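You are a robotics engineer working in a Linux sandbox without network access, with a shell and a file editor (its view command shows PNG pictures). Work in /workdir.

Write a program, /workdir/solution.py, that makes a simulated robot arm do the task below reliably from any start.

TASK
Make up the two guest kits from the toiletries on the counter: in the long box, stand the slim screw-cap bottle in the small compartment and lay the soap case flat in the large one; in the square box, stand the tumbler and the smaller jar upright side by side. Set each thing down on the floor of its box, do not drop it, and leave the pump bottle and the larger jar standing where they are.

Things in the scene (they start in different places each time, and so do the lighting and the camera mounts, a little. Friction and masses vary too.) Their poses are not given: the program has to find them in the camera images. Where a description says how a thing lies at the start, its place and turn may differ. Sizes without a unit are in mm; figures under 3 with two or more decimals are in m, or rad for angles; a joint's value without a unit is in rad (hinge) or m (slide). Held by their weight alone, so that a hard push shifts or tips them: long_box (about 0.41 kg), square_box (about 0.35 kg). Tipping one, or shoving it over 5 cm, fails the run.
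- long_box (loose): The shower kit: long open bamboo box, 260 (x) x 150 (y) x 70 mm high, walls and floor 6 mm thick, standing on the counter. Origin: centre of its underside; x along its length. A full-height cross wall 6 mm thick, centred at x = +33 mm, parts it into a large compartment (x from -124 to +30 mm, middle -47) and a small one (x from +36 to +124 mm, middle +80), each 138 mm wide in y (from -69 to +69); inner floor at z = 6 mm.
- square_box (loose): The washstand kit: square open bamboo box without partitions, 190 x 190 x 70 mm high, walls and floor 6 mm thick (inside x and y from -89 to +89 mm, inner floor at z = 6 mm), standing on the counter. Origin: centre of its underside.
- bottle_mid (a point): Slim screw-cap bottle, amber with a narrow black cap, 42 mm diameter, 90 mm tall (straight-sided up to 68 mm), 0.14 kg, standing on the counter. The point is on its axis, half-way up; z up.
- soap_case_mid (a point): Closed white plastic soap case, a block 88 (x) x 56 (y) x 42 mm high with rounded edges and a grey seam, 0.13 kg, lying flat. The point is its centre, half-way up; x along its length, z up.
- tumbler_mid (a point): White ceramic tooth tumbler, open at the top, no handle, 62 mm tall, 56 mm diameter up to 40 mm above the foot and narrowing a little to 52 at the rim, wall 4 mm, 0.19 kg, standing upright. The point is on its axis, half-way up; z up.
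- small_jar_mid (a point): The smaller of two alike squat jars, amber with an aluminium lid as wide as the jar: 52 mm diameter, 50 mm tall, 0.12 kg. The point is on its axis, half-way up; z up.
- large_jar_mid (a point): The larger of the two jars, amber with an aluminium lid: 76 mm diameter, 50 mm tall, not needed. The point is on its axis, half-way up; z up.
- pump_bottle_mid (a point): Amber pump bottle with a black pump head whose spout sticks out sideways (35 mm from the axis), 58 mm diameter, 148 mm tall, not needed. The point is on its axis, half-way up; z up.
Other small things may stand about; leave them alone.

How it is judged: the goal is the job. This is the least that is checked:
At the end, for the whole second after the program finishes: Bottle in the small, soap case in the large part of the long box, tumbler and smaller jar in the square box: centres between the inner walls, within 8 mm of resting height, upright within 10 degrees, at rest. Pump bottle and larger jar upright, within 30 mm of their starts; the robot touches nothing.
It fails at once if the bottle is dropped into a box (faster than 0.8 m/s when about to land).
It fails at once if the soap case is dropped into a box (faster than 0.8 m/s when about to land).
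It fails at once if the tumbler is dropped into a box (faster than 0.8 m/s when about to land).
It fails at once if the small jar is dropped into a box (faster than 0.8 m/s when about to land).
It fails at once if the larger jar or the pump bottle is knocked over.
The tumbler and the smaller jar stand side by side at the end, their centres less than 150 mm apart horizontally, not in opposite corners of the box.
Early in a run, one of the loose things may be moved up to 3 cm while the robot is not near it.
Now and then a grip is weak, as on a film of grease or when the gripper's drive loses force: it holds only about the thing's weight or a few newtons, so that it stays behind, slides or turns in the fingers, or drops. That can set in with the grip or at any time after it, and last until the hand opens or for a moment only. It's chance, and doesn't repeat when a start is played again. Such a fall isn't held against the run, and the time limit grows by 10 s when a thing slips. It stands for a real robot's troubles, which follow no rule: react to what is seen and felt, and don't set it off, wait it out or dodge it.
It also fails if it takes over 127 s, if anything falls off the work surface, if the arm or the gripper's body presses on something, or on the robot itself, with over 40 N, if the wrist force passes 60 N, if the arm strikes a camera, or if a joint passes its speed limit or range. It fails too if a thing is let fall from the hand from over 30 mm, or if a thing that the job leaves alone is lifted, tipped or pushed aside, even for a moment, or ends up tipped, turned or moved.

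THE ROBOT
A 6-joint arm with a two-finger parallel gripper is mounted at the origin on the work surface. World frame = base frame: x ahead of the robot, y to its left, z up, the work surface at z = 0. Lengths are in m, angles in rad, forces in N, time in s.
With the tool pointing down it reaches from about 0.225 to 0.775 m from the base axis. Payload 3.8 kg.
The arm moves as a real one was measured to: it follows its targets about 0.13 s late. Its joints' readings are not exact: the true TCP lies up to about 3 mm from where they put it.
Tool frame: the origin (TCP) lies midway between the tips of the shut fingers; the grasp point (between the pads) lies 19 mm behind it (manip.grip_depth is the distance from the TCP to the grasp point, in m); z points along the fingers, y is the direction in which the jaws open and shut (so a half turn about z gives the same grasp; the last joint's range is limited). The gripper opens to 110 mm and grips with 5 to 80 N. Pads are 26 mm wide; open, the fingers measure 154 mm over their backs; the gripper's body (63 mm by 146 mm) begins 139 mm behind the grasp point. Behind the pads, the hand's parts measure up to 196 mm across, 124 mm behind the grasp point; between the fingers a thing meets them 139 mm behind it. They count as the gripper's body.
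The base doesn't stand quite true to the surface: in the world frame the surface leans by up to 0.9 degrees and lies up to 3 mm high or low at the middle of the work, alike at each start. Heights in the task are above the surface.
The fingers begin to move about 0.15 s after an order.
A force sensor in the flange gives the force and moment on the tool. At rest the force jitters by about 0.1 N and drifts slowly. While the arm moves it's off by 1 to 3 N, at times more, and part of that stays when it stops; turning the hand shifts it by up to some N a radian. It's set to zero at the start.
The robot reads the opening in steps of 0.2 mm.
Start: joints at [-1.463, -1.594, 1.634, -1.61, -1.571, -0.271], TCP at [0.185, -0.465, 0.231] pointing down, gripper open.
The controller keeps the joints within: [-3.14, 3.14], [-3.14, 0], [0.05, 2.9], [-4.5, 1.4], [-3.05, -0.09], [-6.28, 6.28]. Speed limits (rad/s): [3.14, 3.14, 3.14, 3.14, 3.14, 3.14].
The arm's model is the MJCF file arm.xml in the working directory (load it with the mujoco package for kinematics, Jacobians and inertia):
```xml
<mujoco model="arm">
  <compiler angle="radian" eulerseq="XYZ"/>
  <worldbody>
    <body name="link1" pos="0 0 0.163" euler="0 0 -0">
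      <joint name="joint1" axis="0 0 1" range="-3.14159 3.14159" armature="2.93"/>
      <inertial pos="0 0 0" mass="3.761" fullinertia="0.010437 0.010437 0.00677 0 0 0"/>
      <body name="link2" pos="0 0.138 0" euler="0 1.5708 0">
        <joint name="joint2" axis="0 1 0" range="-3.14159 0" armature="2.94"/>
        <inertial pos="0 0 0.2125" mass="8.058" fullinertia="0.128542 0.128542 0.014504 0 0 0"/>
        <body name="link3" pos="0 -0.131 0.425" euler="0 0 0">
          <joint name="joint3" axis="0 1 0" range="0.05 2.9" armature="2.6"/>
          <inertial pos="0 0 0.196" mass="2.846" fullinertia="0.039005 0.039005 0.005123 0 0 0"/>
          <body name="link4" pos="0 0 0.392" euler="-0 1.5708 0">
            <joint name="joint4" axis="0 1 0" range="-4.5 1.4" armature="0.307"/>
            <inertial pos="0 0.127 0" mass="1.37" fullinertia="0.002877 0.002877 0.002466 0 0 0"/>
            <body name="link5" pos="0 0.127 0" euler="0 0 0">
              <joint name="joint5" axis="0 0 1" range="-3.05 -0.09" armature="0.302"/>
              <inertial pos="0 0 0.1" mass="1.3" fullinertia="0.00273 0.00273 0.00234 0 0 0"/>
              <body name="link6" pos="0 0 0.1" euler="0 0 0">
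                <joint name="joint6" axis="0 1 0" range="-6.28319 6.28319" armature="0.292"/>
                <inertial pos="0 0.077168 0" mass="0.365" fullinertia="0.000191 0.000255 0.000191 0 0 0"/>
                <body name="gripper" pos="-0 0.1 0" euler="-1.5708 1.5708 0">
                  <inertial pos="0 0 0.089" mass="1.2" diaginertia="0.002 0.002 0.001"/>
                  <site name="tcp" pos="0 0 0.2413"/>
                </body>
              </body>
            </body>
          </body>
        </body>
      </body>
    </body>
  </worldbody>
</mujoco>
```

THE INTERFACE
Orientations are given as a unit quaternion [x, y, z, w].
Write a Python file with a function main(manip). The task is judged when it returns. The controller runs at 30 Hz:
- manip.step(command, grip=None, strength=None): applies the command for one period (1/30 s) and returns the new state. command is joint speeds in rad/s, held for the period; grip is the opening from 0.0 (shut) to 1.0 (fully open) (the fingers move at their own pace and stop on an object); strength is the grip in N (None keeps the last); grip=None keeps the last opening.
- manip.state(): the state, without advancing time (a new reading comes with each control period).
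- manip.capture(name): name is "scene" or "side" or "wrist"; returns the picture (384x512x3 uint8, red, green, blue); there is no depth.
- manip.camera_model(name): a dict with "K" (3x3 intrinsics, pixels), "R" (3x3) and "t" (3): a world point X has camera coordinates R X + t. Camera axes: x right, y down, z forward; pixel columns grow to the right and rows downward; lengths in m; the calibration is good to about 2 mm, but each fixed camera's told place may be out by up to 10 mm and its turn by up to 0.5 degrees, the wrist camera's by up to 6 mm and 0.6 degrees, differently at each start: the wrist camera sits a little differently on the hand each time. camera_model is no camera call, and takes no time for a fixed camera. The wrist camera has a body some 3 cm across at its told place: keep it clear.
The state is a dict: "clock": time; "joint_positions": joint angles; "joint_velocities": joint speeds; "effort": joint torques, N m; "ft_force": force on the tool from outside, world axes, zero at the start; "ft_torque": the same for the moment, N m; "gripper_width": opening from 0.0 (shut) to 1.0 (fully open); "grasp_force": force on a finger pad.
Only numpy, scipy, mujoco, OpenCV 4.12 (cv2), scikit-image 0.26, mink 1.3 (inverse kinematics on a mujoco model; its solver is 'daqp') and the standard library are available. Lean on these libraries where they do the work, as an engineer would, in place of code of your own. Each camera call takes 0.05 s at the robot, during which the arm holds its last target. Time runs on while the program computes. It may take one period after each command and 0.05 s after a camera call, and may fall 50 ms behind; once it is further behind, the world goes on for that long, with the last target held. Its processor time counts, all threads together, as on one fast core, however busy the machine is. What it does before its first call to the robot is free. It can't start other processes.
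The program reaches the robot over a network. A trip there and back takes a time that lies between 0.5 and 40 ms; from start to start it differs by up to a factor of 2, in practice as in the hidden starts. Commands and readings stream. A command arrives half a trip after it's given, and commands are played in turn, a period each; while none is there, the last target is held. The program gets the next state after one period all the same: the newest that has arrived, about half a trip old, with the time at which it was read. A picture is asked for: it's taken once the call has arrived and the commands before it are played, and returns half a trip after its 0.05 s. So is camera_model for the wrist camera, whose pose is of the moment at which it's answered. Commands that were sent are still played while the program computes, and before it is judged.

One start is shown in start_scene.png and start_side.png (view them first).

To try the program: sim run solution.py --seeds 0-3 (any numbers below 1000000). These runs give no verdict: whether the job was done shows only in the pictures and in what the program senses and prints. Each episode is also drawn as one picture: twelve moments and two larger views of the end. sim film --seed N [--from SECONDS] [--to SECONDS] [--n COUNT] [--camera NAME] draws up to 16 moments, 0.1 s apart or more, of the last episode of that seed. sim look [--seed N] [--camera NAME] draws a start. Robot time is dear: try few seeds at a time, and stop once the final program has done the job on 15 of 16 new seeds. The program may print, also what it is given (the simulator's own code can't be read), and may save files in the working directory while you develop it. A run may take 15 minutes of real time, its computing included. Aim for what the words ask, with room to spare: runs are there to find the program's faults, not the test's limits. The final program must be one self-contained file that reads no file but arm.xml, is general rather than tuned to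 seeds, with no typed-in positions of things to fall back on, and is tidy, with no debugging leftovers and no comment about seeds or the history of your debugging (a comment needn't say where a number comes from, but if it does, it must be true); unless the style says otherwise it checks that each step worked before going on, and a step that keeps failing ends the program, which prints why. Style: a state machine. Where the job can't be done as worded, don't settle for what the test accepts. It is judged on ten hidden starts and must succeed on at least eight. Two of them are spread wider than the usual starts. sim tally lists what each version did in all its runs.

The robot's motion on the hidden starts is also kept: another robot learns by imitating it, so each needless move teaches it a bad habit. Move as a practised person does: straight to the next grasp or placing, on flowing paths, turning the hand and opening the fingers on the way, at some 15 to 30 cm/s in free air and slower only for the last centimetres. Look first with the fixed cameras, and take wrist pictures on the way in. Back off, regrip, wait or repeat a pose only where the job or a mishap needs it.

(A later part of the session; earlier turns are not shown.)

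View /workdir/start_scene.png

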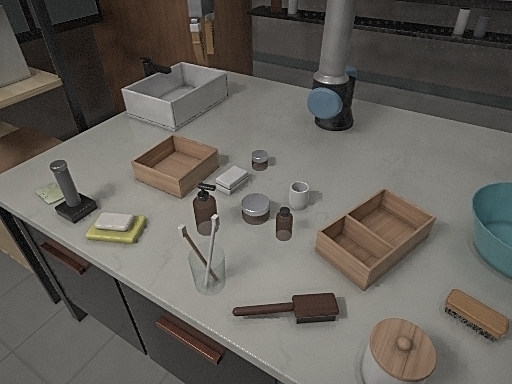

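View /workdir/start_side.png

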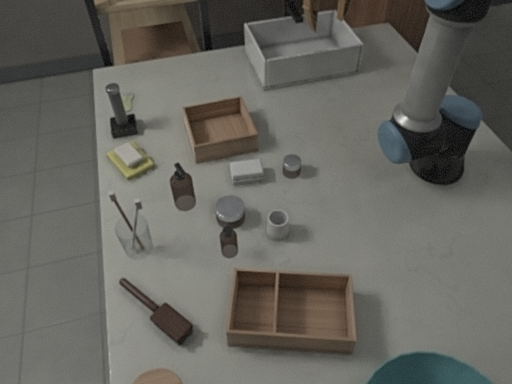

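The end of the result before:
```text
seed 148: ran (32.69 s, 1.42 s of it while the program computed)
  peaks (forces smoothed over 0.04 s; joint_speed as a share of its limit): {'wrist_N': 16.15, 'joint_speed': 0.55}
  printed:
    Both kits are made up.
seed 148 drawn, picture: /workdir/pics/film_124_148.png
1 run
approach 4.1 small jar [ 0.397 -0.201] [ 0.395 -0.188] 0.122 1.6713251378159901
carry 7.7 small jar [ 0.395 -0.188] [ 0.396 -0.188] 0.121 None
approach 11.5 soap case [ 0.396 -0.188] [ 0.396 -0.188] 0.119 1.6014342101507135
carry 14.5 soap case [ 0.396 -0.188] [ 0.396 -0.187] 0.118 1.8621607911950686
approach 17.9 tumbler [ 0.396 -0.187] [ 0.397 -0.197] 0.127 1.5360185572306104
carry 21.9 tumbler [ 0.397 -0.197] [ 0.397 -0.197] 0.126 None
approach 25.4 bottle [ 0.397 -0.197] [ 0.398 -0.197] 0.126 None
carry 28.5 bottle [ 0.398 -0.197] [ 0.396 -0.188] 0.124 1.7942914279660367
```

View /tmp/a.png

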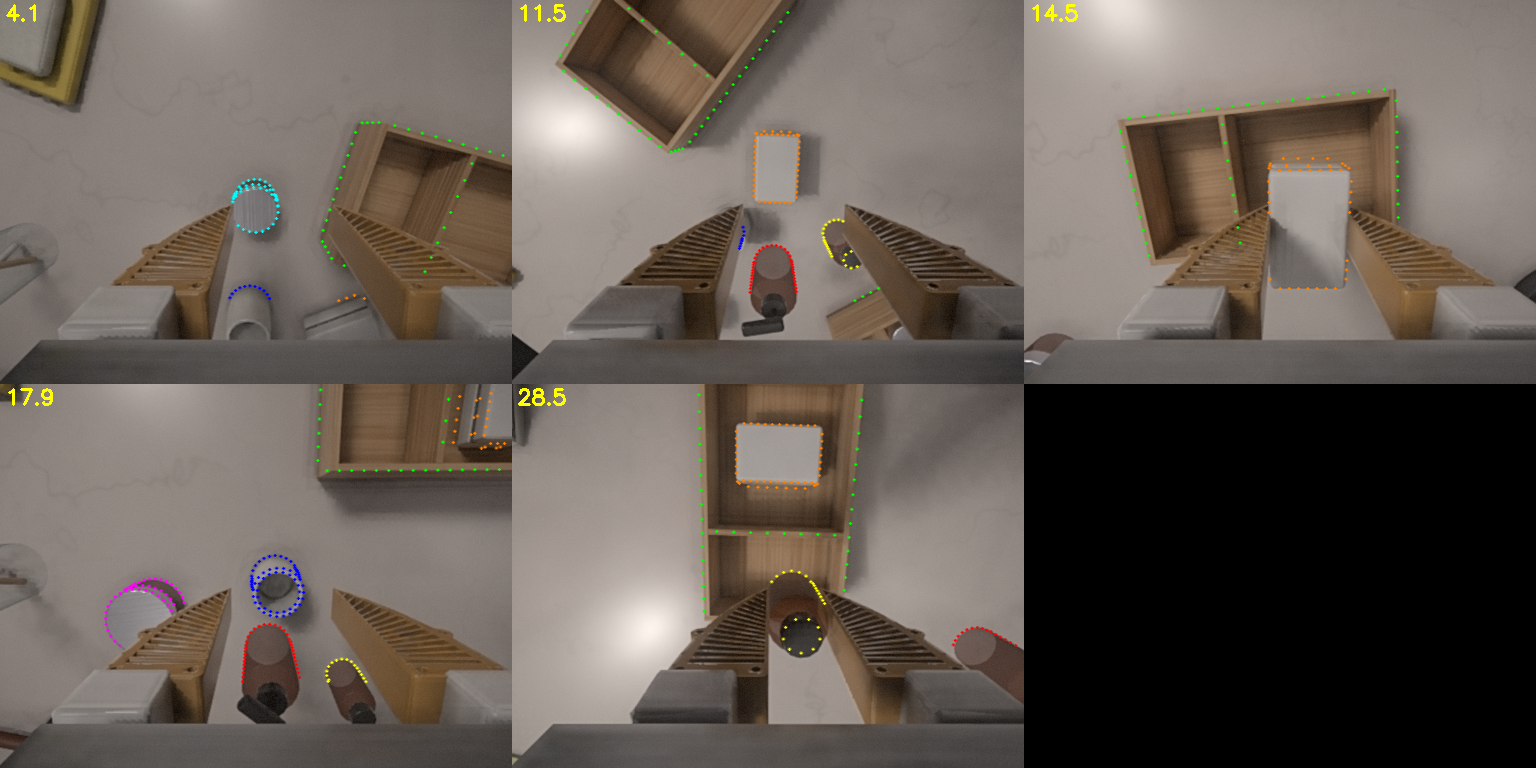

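```bash
cd /workdir; cat > dev/t17.py <<'EOF'
from t1 import *
rng=np.random.default_rng(0); n='long box'; tot=[]; still=[]
for s in (0,1,4,5,6,7,8,9,10,11,100,106,108,114,133,148):
 Ps=load(s)['pics']
 for r in Ps:
  if r['state'] not in('carry','approach') or n not in r.get('scores',{}): continue
  W,p=restore(r); ref=r['things2'][n]; maps=p.maps.copy()
  finish(W.observe(p,list(W.things),.04)); d=(W.things[n].xy-ref.xy)@ref.rotation[:2,:2]*1e3; j=np.linalg.norm(W.things[n].xy-r['things'][n].xy)*1e3
  if np.abs(d).max()>3 or j>5: print('  as recorded',s,round(r['clock']),r['state'],d.round(),'jump',round(j))
  if r['state']!='carry' or HOME_BOX[r['name']]!=n: continue
  E=[]
  for k in range(14):
    W,_=restore(r,True) if k==0 else (W,0)
    W.mean,W.cov=r['mean2'].copy(),r['cov'].copy(); W.things={k:replace(v) for k,v in r['things2'].items()}
    a=rng.uniform(0,7); d=rng.uniform(.008,.03)*np.array([np.cos(a),np.sin(a)]) if k<8 else ref.rotation[:2,1]*rng.uniform(.005,.015)*rng.choice([-1,1])
    t=W.things[n]; t.x+=d[0]; t.y+=d[1]; W.mean[W.POSE[n]][:2]+=d
    finish(W.observe(p,list(W.things),.04)); E.append(int(np.linalg.norm(W.things[n].xy-ref.xy)*1e3))
  tot+=E
  if max(E)>3: print(s,r['name'],E)
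tot=np.array(tot); print(len(tot),'>5',(tot>5).sum(),'>12',(tot>12).sum())
EOF
python dev/t17.py > /tmp/b0.txt &
mkdir -p /tmp/v1 /tmp/v2; cat > /tmp/e.py <<'EOF'
import sys; sys.path.insert(0,'/workdir/dev')
from ed import *
rep('''    def edges(self, eye, up):
        return np.vstack([segment(a, b, out, WARMER, 0.014)
                          for a, b, out, seen in self.borders(eye, self.half) if seen == 1])

    def patches(self, eye, up):
        outline = self.edges(eye, up)[::2]
''','''    def outline(self, eye):
        return np.vstack([segment(a, b, out, WARMER, 0.014)
                          for a, b, out, seen in self.borders(eye, self.half) if seen == 1])

    def edges(self, eye, up):
        rows = [self.outline(eye)]
        if self.cross_wall and np.linalg.norm(eye) < 0.5:   # from near by, it may show where both ends are hidden
            reach = np.array([0, self.half[1] - 2 * self.WALL, 0])
            for side in (-1, 1):
                middle = np.array([self.cross_wall + side * self.WALL / 2, 0, self.half[2]])
                rows.append(segment(middle - reach, middle + reach, (side, 0, 0), ANY, 0.014))
        return np.vstack(rows)

    def patches(self, eye, up):
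        outline = self.outline(eye)[::2]
''')
save()
EOF
sleep 3; python /tmp/e.py; python dev/t17.py > /tmp/b1.txt & sleep 3; sed -i 's/(side, 0, 0), ANY, 0.014/(side, 0, 0), LIGHTER, 0.014/' solution.py; python dev/t17.py > /tmp/b2.txt; wait; for i in 0 1 2; do echo "== $i"; cat /tmp/b$i.txt; done
```

```text
== 0
  as recorded 0 23 carry [ 0. -0.] jump 13
0 bottle [0, 1, 0, 0, 0, 2, 2, 5, 3, 1, 4, 3, 0, 4]
  as recorded 0 26 approach [-1.  4.] jump 1
  as recorded 1 4 approach [0. 0.] jump 9
  as recorded 5 4 approach [-0.  0.] jump 8
6 bottle [22, 15, 17, 16, 9, 32, 12, 10, 0, 1, 0, 0, 0, 0]
7 soap case [0, 0, 3, 0, 0, 0, 2, 0, 4, 0, 4, 0, 4, 1]
7 bottle [11, 0, 0, 7, 28, 27, 4, 16, 0, 0, 0, 0, 0, 0]
  as recorded 8 4 approach [-0. -0.] jump 9
8 soap case [0, 0, 0, 0, 0, 2, 0, 0, 4, 4, 0, 2, 3, 2]
8 bottle [14, 12, 9, 21, 2, 23, 20, 20, 0, 0, 0, 0, 0, 20]
  as recorded 9 3 approach [0. 0.] jump 23
  as recorded 106 4 approach [0. 0.] jump 8
106 bottle [29, 4, 34, 19, 0, 26, 34, 34, 0, 0, 0, 0, 21, 0]
108 bottle [0, 4, 0, 0, 0, 0, 0, 0, 1, 1, 1, 1, 0, 0]
  as recorded 148 4 approach [0. 0.] jump 13
  as recorded 148 18 approach [0. 0.] jump 10
  as recorded 148 29 carry [0. 0.] jump 10
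148 bottle [23, 8, 27, 27, 23, 22, 12, 14, 27, 0, 0, 0, 0, 0]
448 >5 37 >12 28
== 1
  as recorded 0 23 carry [ 0. -0.] jump 13
0 bottle [0, 2, 0, 0, 0, 2, 2, 4, 3, 1, 4, 3, 0, 4]
  as recorded 0 26 approach [-1.  4.] jump 1
  as recorded 1 4 approach [ 0. -0.] jump 9
  as recorded 5 4 approach [-0.  0.] jump 8
6 bottle [0, 4, 0, 9, 6, 0, 6, 6, 0, 0, 0, 0, 0, 0]
7 soap case [0, 0, 3, 0, 0, 0, 2, 0, 4, 0, 4, 0, 4, 1]
  as recorded 8 4 approach [-0. -0.] jump 9
8 soap case [0, 0, 0, 0, 0, 0, 0, 0, 4, 4, 0, 2, 3, 2]
  as recorded 9 3 approach [-0.  0.] jump 23
  as recorded 106 4 approach [-0. -0.] jump 8
108 bottle [0, 4, 0, 0, 0, 0, 0, 0, 1, 1, 1, 1, 0, 0]
  as recorded 148 4 approach [ 0. -0.] jump 13
  as recorded 148 18 approach [-0. -0.] jump 10
  as recorded 148 29 carry [1. 0.] jump 10
148 bottle [0, 0, 0, 4, 4, 0, 0, 0, 0, 0, 1, 0, 0, 0]
448 >5 4 >12 0
== 2
  as recorded 0 23 carry [ 0. -0.] jump 13
0 bottle [0, 2, 0, 0, 0, 2, 2, 4, 3, 1, 4, 3, 0, 4]
  as recorded 0 26 approach [-1.  4.] jump 1
  as recorded 1 4 approach [ 0. -0.] jump 9
  as recorded 5 4 approach [-0.  0.] jump 8
  as recorded 6 19 carry [-3.  0.] jump 3
6 bottle [3, 14, 0, 14, 1, 0, 0, 0, 3, 0, 0, 0, 0, 3]
7 soap case [0, 0, 3, 0, 0, 0, 2, 0, 4, 0, 4, 0, 4, 1]
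  as recorded 8 4 approach [-0. -0.] jump 9
8 soap case [0, 0, 0, 0, 0, 0, 0, 0, 4, 4, 0, 2, 3, 2]
  as recorded 9 3 approach [-0. -0.] jump 23
  as recorded 106 4 approach [-0.  0.] jump 8
108 bottle [0, 4, 0, 0, 0, 0, 0, 0, 1, 1, 1, 1, 0, 0]
  as recorded 148 4 approach [-0. -0.] jump 13
  as recorded 148 18 approach [-0. -0.] jump 10
  as recorded 148 29 carry [1. 0.] jump 10
448 >5 2 >12 2
```

```bash
cd /workdir; sed -i 's/(side, 0, 0), LIGHTER, 0.014/(side, 0, 0), ANY, 0.014/; s/# from near by, it may show where both ends are hidden/# from near by, the cross wall may show when neither end does/' solution.py; awk 'length>120{print FNR}' solution.py; diff dev/sol_v23.py solution.py; python dev/t14.py | tail -1; python dev/t8.py 4 5 6 7 8 9 100 106 108 148 | grep -v hand
```

```text
215
209c209
<     def edges(self, eye, up):
---
>     def outline(self, eye):
212a213,221
>     def edges(self, eye, up):
>         rows = [self.outline(eye)]
>         if self.cross_wall and np.linalg.norm(eye) < 0.5:   # from near by, the cross wall may show when neither end does
>             reach = np.array([0, self.half[1] - 2 * self.WALL, 0])
>             for side in (-1, 1):
>                 middle = np.array([self.cross_wall + side * self.WALL / 2, 0, self.half[2]])
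>                 rows.append(segment(middle - reach, middle + reach, (side, 0, 0), ANY, 0.014))
>         return np.vstack(rows)
> 
214c223
<         outline = self.edges(eye, up)[::2]
---
>         outline = self.outline(eye)[::2]
max change mm [0.033 0.033 0.042 0.04  0.046 0.027 0.055 0.256] [array([ 0.521, -0.022]), array([ 0.719, -0.047])] [np.float64(1.0222348201223932), np.float64(0.5389548486803053)]
('approach', 'bottle') [1.55, 1.55, 1.52, 1.52, 1.51, 1.56, 1.41, 1.42, 1.49, 1.56]
('approach', 'small jar') [1.04, 1.07, 0.85, 0.85, 0.96, 0.86, 0.94, 0.98, 0.9, 1.06]
('approach', 'soap case') [1.01, 1.38, 1.02, 1.15, 1.0, 1.27, 1.33, 1.41, 1.23, 1.47]
('approach', 'tumbler') [1.1, 1.14, 1.13, 1.17, 1.23, 1.2, 1.0, 1.19, 1.23, 1.2]
('release', 'bottle') [1.35, 1.36, 1.23, 1.31, 1.24, 1.18, 1.28, 1.12, 1.19, 1.2]
('release', 'small jar') [1.05, 0.9, 1.08, 1.16, 1.12, 0.78, 0.82, 0.73, 1.17, 0.88]
('release', 'soap case') [1.19, 1.36, 1.19, 1.12, 1.05, 1.37, 1.21, 0.95, 1.18, 1.18]
('release', 'tumbler') [0.85, 1.12, 1.25, 1.11, 1.11, 1.12, 1.17, 1.3, 1.14, 1.11, 1.21]
('search', 'bottle') [1.51]
('search', 'small jar') [0.89]
```

```bash
cd /workdir; sed -i 's/# from near by, the cross wall may show when neither end does/# from near by, it may show when neither end does/' solution.py; awk 'length>120{print FNR}' solution.py; sim run solution.py --seeds 152-155 | grep -v drawn; python dev/ends.py 152 153 154 155; sim tally | tail -1
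```

View /tmp/ends.png

```text
seed 152: ran (31.8 s, 1.77 s of it while the program computed)
  peaks (forces smoothed over 0.04 s; joint_speed as a share of its limit): {'wrist_N': 14.19, 'joint_speed': 0.45}
  printed:
    Both kits are made up.
seed 153: ran (34.8 s, 1.6 s of it while the program computed)
  peaks (forces smoothed over 0.04 s; joint_speed as a share of its limit): {'wrist_N': 16.72, 'joint_speed': 0.39}
  printed:
    Both kits are made up.
seed 154: ran (31.92 s, 1.72 s of it while the program computed)
  peaks (forces smoothed over 0.04 s; joint_speed as a share of its limit): {'wrist_N': 12.89, 'joint_speed': 0.54}
  printed:
    Both kits are made up.
seed 155: ran (35.25 s, 1.56 s of it while the program computed)
  peaks (forces smoothed over 0.04 s; joint_speed as a share of its limit): {'wrist_N': 12.27, 'joint_speed': 0.29}
  printed:
    26.9 s, soap case: the grip went weak
    Both kits are made up.
4 run
version 25, solution.py as it stands: 4 runs, on seeds 152-155; peak wrist force 17 N, highest fall 0 mm, largest shift of a thing to be left alone 0 mm
```

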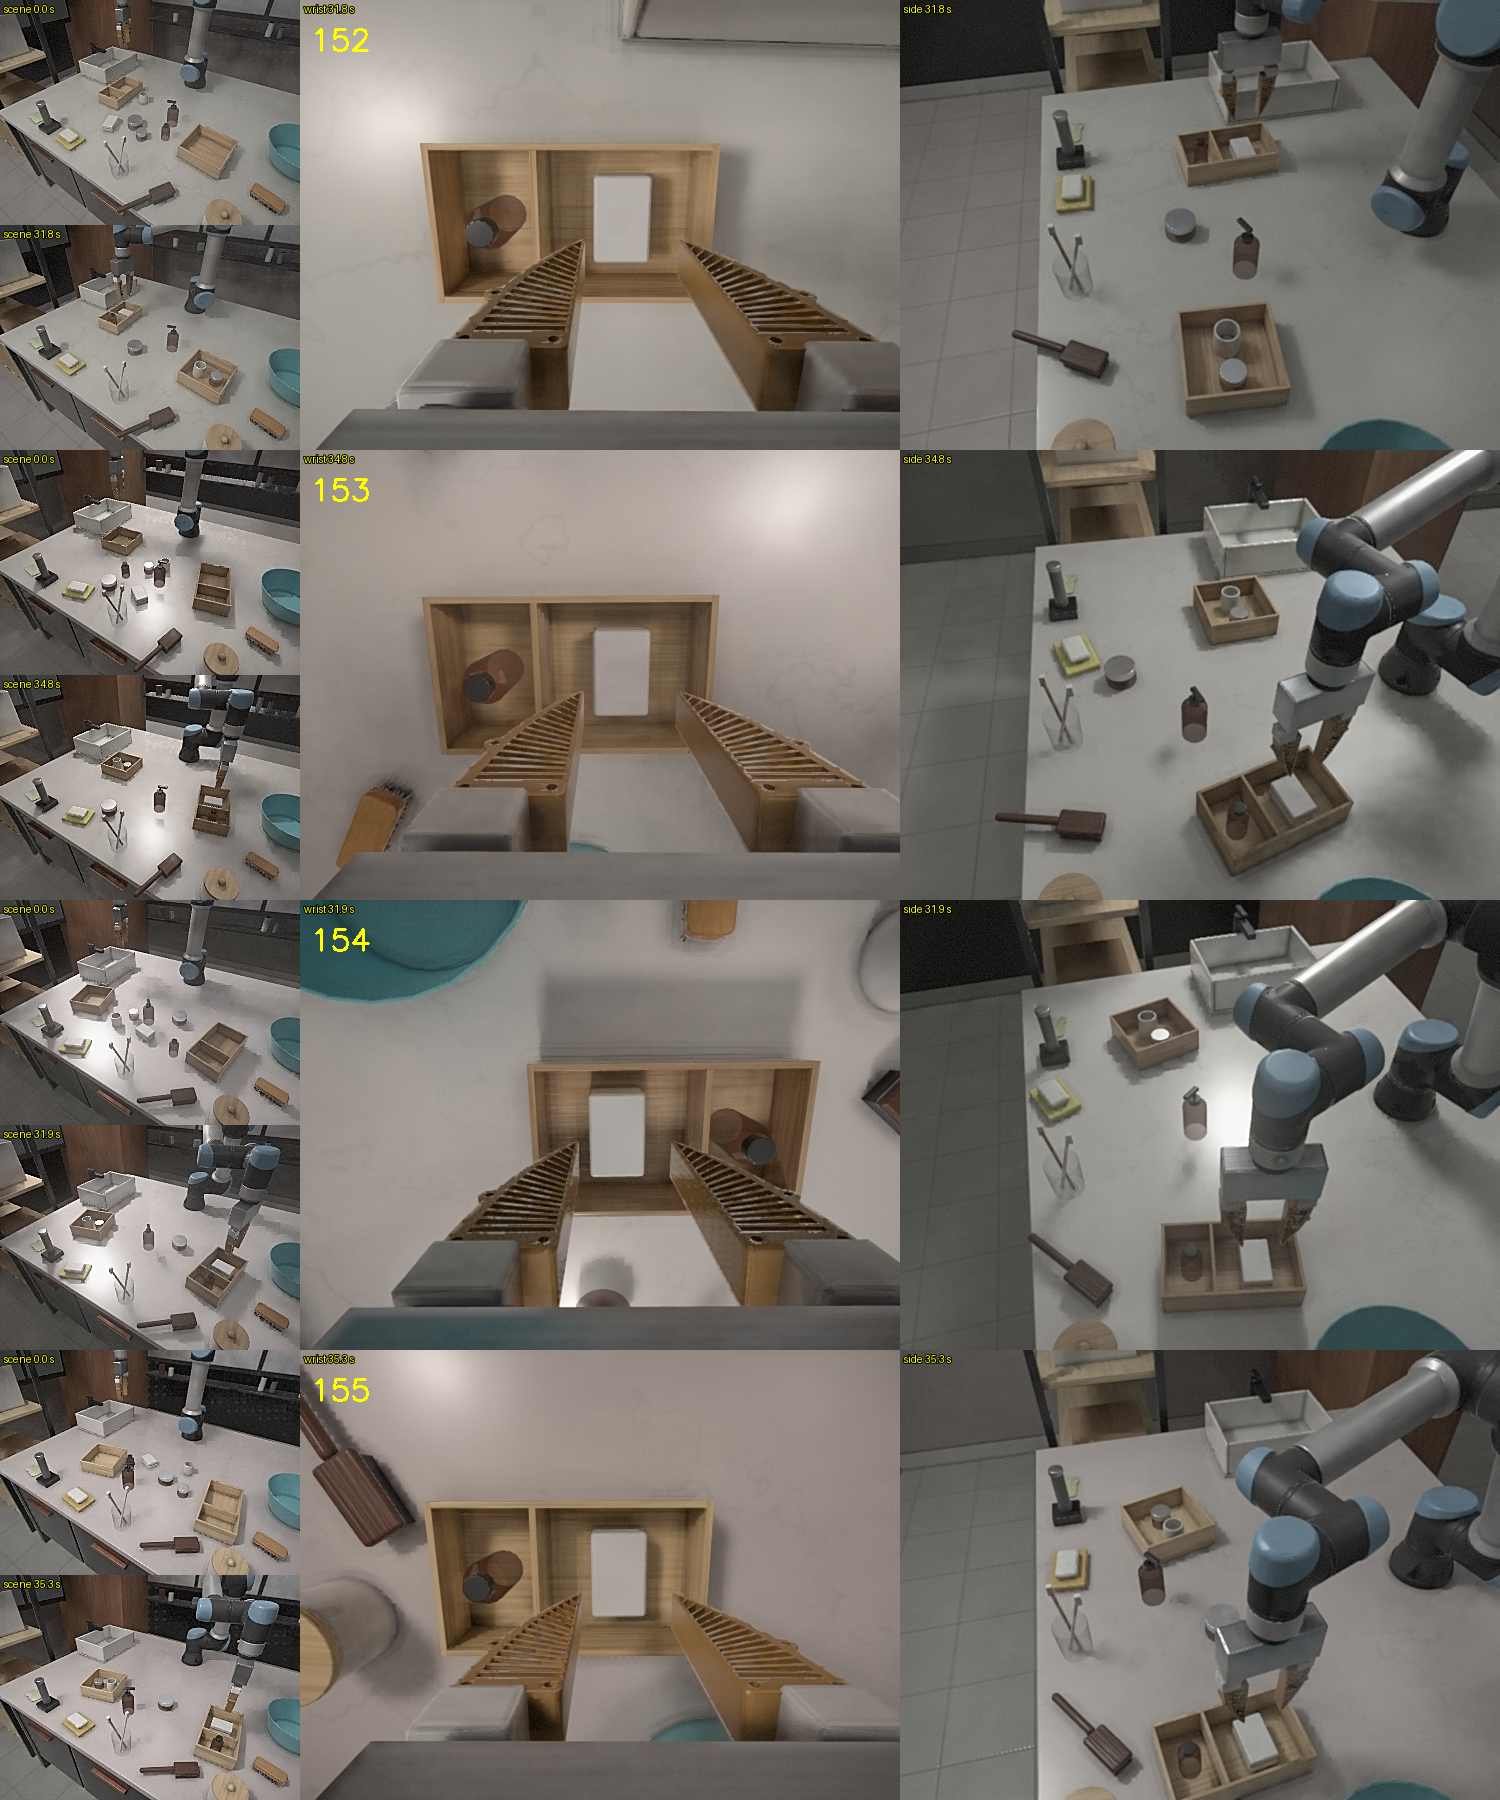

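```bash
cd /workdir; sim run solution.py --seeds 156-159 | grep -v drawn; python dev/ends.py 156 157 158 159; sim tally | tail -1
```

View /tmp/ends.png

```text
seed 156: ran (38.13 s, 1.62 s of it while the program computed)
  peaks (forces smoothed over 0.04 s; joint_speed as a share of its limit): {'wrist_N': 23.62, 'joint_speed': 0.39}
  printed:
    19.1 s, soap case: the grip went weak
    22.5 s, soap case: the grip went weak
    Both kits are made up.
seed 157: ran (33.16 s, 1.72 s of it while the program computed)
  peaks (forces smoothed over 0.04 s; joint_speed as a share of its limit): {'wrist_N': 20.06, 'joint_speed': 0.55}
  printed:
    Both kits are made up.
seed 158: ran (36.28 s, 1.6 s of it while the program computed)
  peaks (forces smoothed over 0.04 s; joint_speed as a share of its limit): {'wrist_N': 12.3, 'joint_speed': 0.4}
  printed:
    Both kits are made up.
seed 159: ran (31.6 s, 1.64 s of it while the program computed)
  peaks (forces smoothed over 0.04 s; joint_speed as a share of its limit): {'wrist_N': 18.61, 'joint_speed': 0.52}
  printed:
    Both kits are made up.
4 run
version 25, solution.py as it stands: 8 runs, on seeds 152-159; peak wrist force 24 N, highest fall 0 mm, largest shift of a thing to be left alone 0 mm
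```

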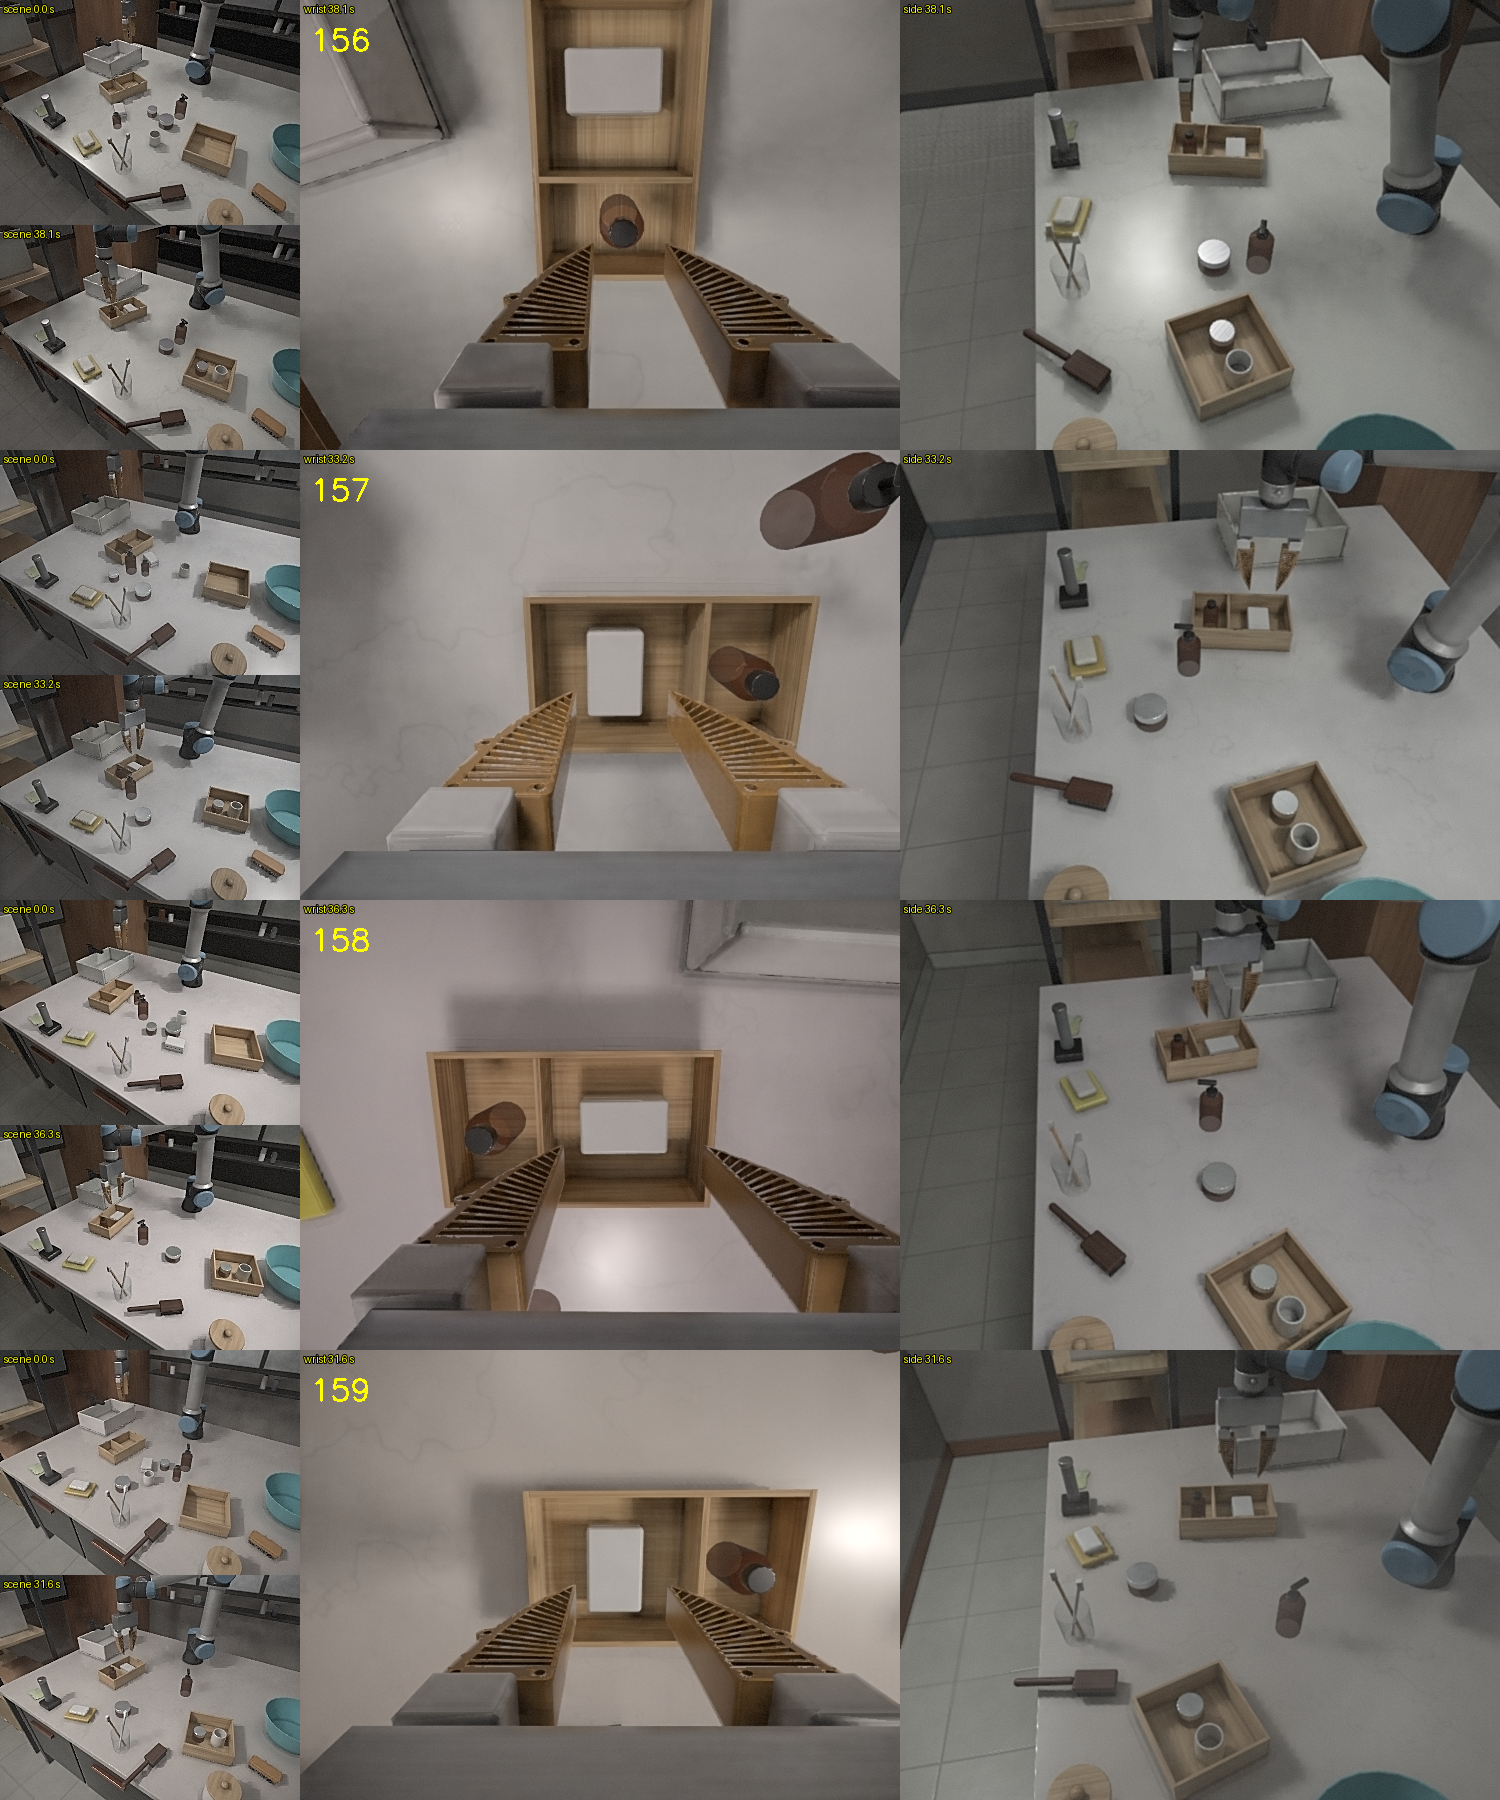

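```bash
cd /workdir; sim run solution.py --seeds 160-163 | grep -v drawn; python dev/ends.py 160 161 162 163; sim tally | tail -1
```

View /tmp/ends.png

```text
seed 160: ran (31.61 s, 1.72 s of it while the program computed)
  peaks (forces smoothed over 0.04 s; joint_speed as a share of its limit): {'wrist_N': 16.1, 'joint_speed': 0.35}
  printed:
    Both kits are made up.
seed 161: ran (34.16 s, 1.68 s of it while the program computed)
  peaks (forces smoothed over 0.04 s; joint_speed as a share of its limit): {'wrist_N': 19.56, 'joint_speed': 0.51}
  printed:
    Both kits are made up.
seed 162: ran (32.77 s, 1.74 s of it while the program computed)
  peaks (forces smoothed over 0.04 s; joint_speed as a share of its limit): {'wrist_N': 15.45, 'joint_speed': 0.38}
  printed:
    Both kits are made up.
seed 163: ran (35.75 s, 1.69 s of it while the program computed)
  peaks (forces smoothed over 0.04 s; joint_speed as a share of its limit): {'wrist_N': 18.9, 'joint_speed': 0.34}
  printed:
    12.3 s, small jar: the grip went weak
    Both kits are made up.
4 run
version 25, solution.py as it stands: 12 runs, on seeds 152-163; peak wrist force 24 N, highest fall 0 mm, largest shift of a thing to be left alone 0 mm
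```

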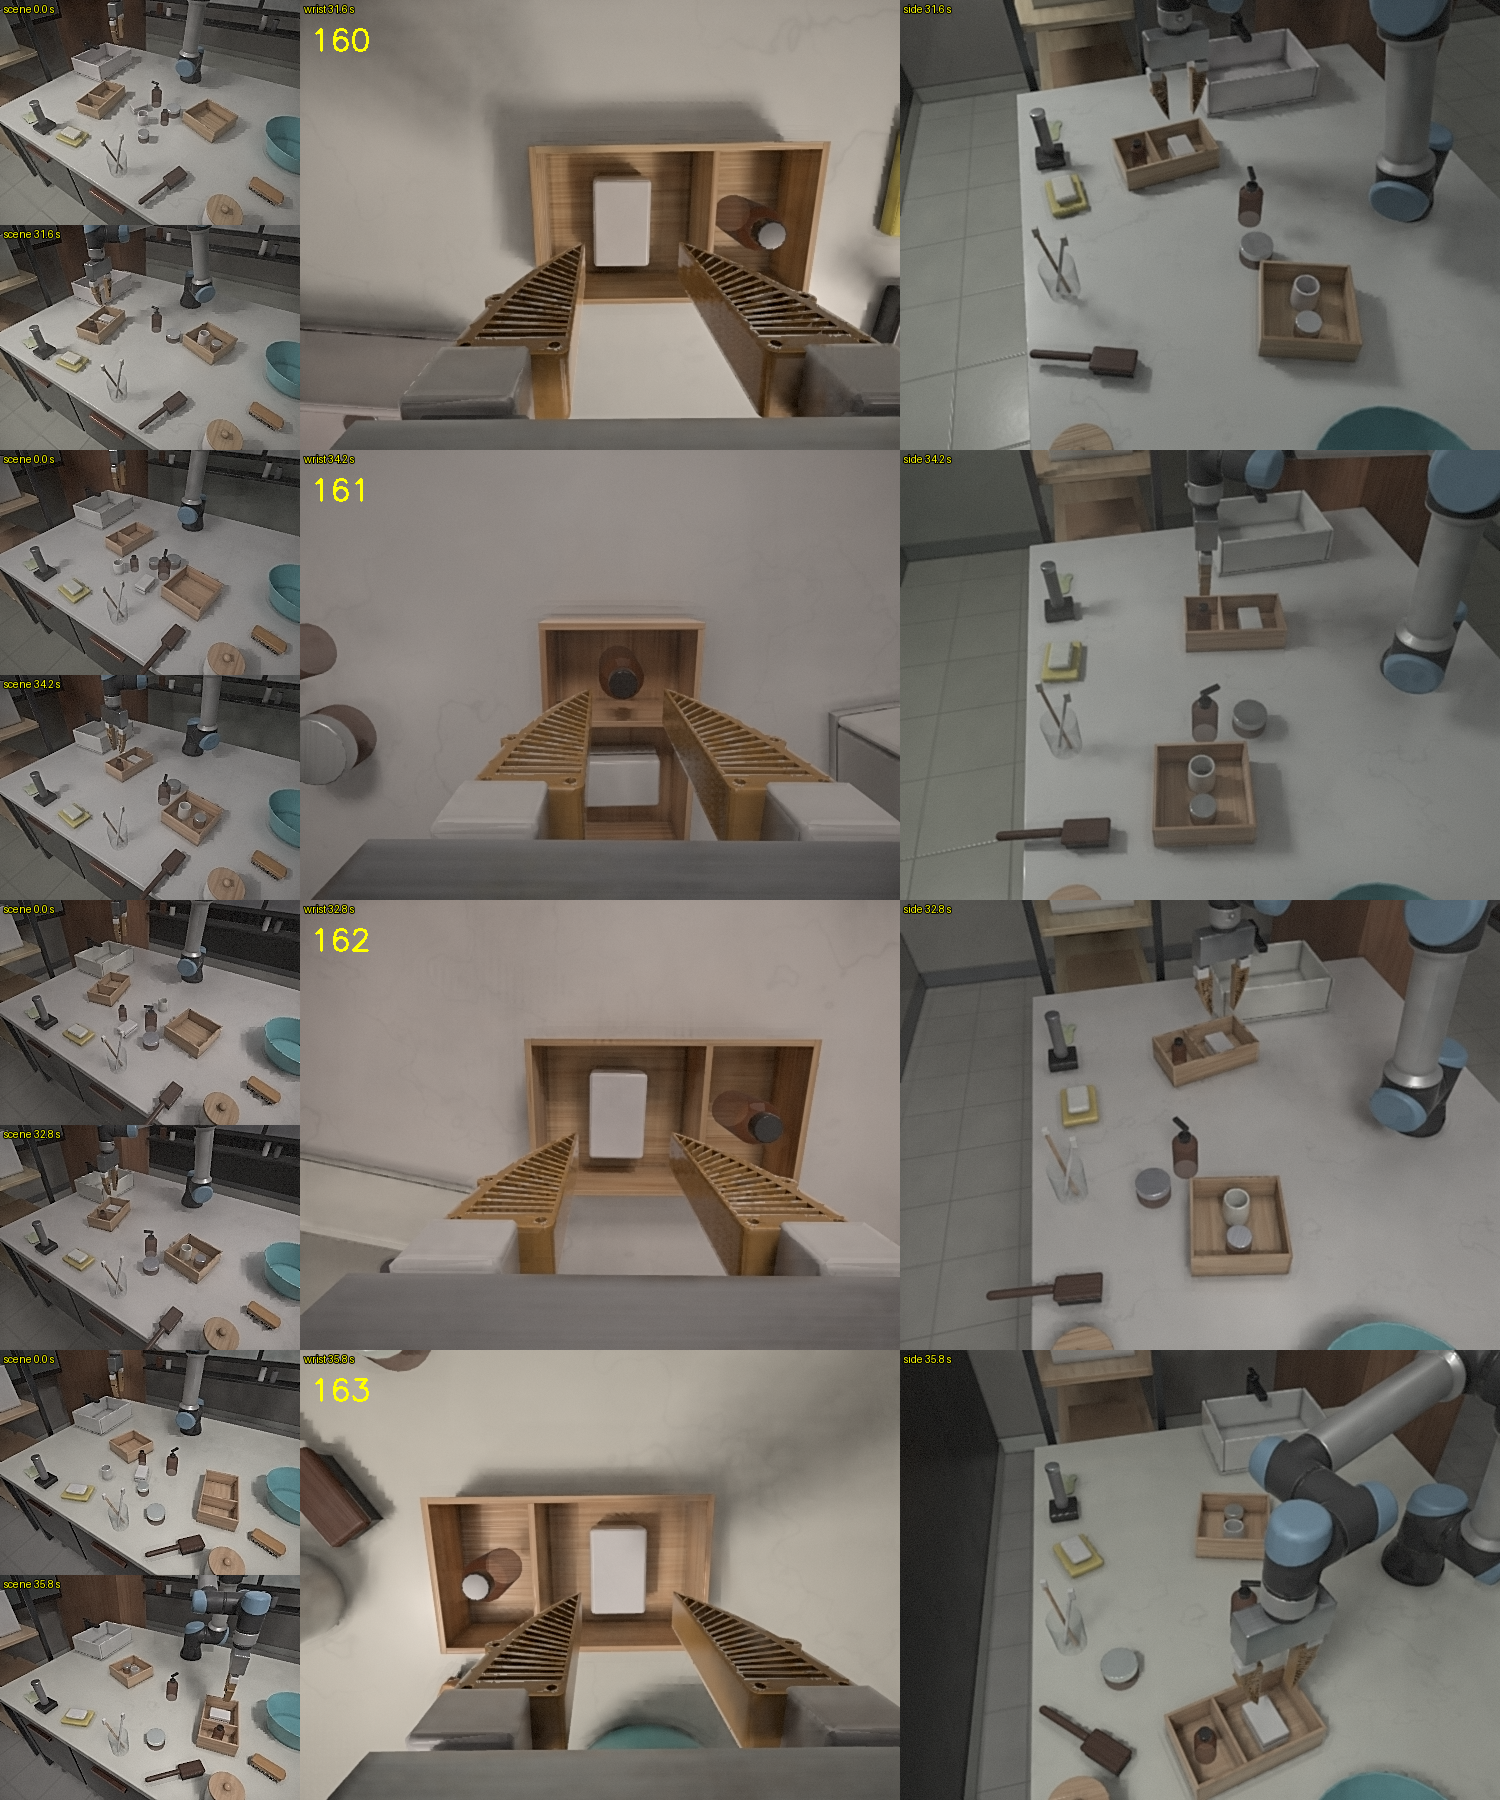

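```bash
cd /workdir; sim run solution.py --seeds 164-167 | grep -v drawn; python dev/ends.py 164 165 166 167; sim tally | tail -17; grep -nE "seed|debug|pickle|open\(" solution.py; wc -l solution.py
```

View /tmp/ends.png

```text
seed 164: ran (31.92 s, 1.62 s of it while the program computed)
  peaks (forces smoothed over 0.04 s; joint_speed as a share of its limit): {'wrist_N': 22.38, 'joint_speed': 0.45}
  printed:
    Both kits are made up.
seed 165: ran (33.72 s, 1.65 s of it while the program computed)
  peaks (forces smoothed over 0.04 s; joint_speed as a share of its limit): {'wrist_N': 13.01, 'joint_speed': 0.29}
  printed:
    26.2 s, bottle: the grip went weak
    Both kits are made up.
seed 166: ran (32.72 s, 1.77 s of it while the program computed)
  peaks (forces smoothed over 0.04 s; joint_speed as a share of its limit): {'wrist_N': 17.89, 'joint_speed': 0.28}
  printed:
    Both kits are made up.
seed 167: ran (31.75 s, 1.65 s of it while the program computed)
  peaks (forces smoothed over 0.04 s; joint_speed as a share of its limit): {'wrist_N': 13.37, 'joint_speed': 0.53}
  printed:
    Both kits are made up.
4 run
versions 1-13: 74 runs
version 14, solution.py: 4 runs, on seeds 108-111; peak wrist force 21 N, highest fall 0 mm, largest shift of a thing to be left alone 0 mm
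version 15, dev/run.py: 1 runs, on seeds 108; peak wrist force 20 N, highest fall 0 mm, largest shift of a thing to be left alone 0 mm
version 16, dev/run.py: 1 runs, on seeds 108; peak wrist force 19 N, highest fall 0 mm, largest shift of a thing to be left alone 0 mm
version 17, solution.py: 16 runs, on seeds 112-127; peak wrist force 26 N, highest fall 19 mm, largest shift of a thing to be left alone 0 mm
version 18, dev/run.py: 1 runs, on seeds 114; peak wrist force 40 N, highest fall 0 mm, largest shift of a thing to be left alone 0 mm
version 19, solution.py: 8 runs, on seeds 128-135; peak wrist force 19 N, highest fall 0 mm, largest shift of a thing to be left alone 0 mm
version 20, dev/run.py: 1 runs, on seeds 133; peak wrist force 15 N, highest fall 0 mm, largest shift of a thing to be left alone 0 mm
version 21, dev/run.py: 1 runs, on seeds 133; peak wrist force 18 N, highest fall 0 mm, largest shift of a thing to be left alone 0 mm
version 22, solution.py: 4 runs, on seeds 136-139; peak wrist force 16 N, highest fall 0 mm, largest shift of a thing to be left alone 0 mm
version 23, solution.py: 12 runs, on seeds 140-151; peak wrist force 19 N, highest fall 0 mm, largest shift of a thing to be left alone 0 mm
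version 24, dev/run.py: 1 runs, on seeds 148; peak wrist force 16 N, highest fall 0 mm, largest shift of a thing to be left alone 0 mm
version 25, solution.py as it stands: 16 runs, on seeds 152-167; peak wrist force 24 N, highest fall 0 mm, largest shift of a thing to be left alone 0 mm
1826 solution.py
```

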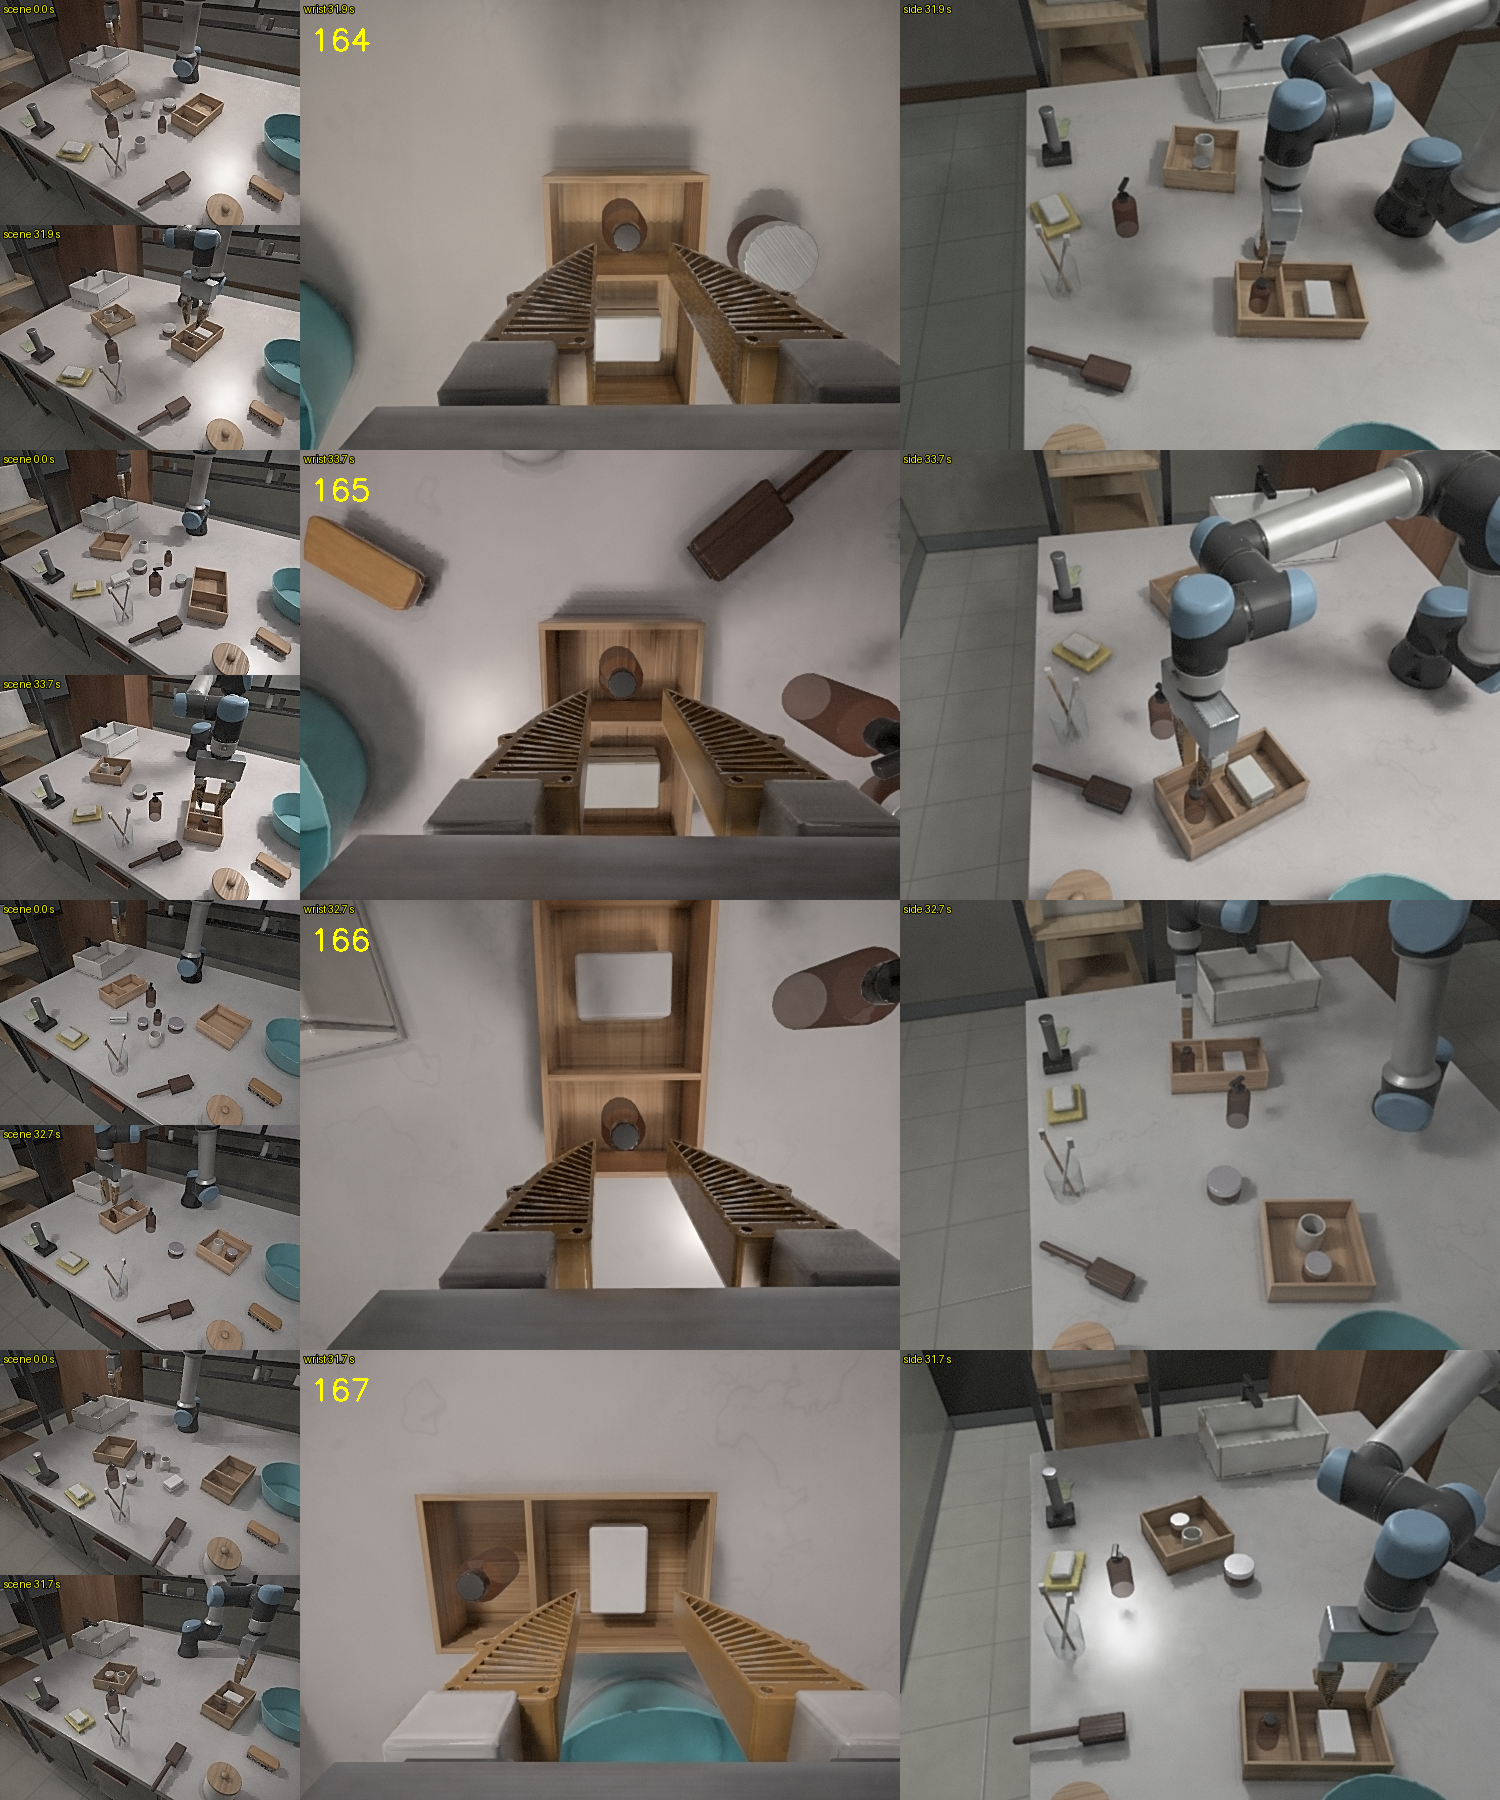

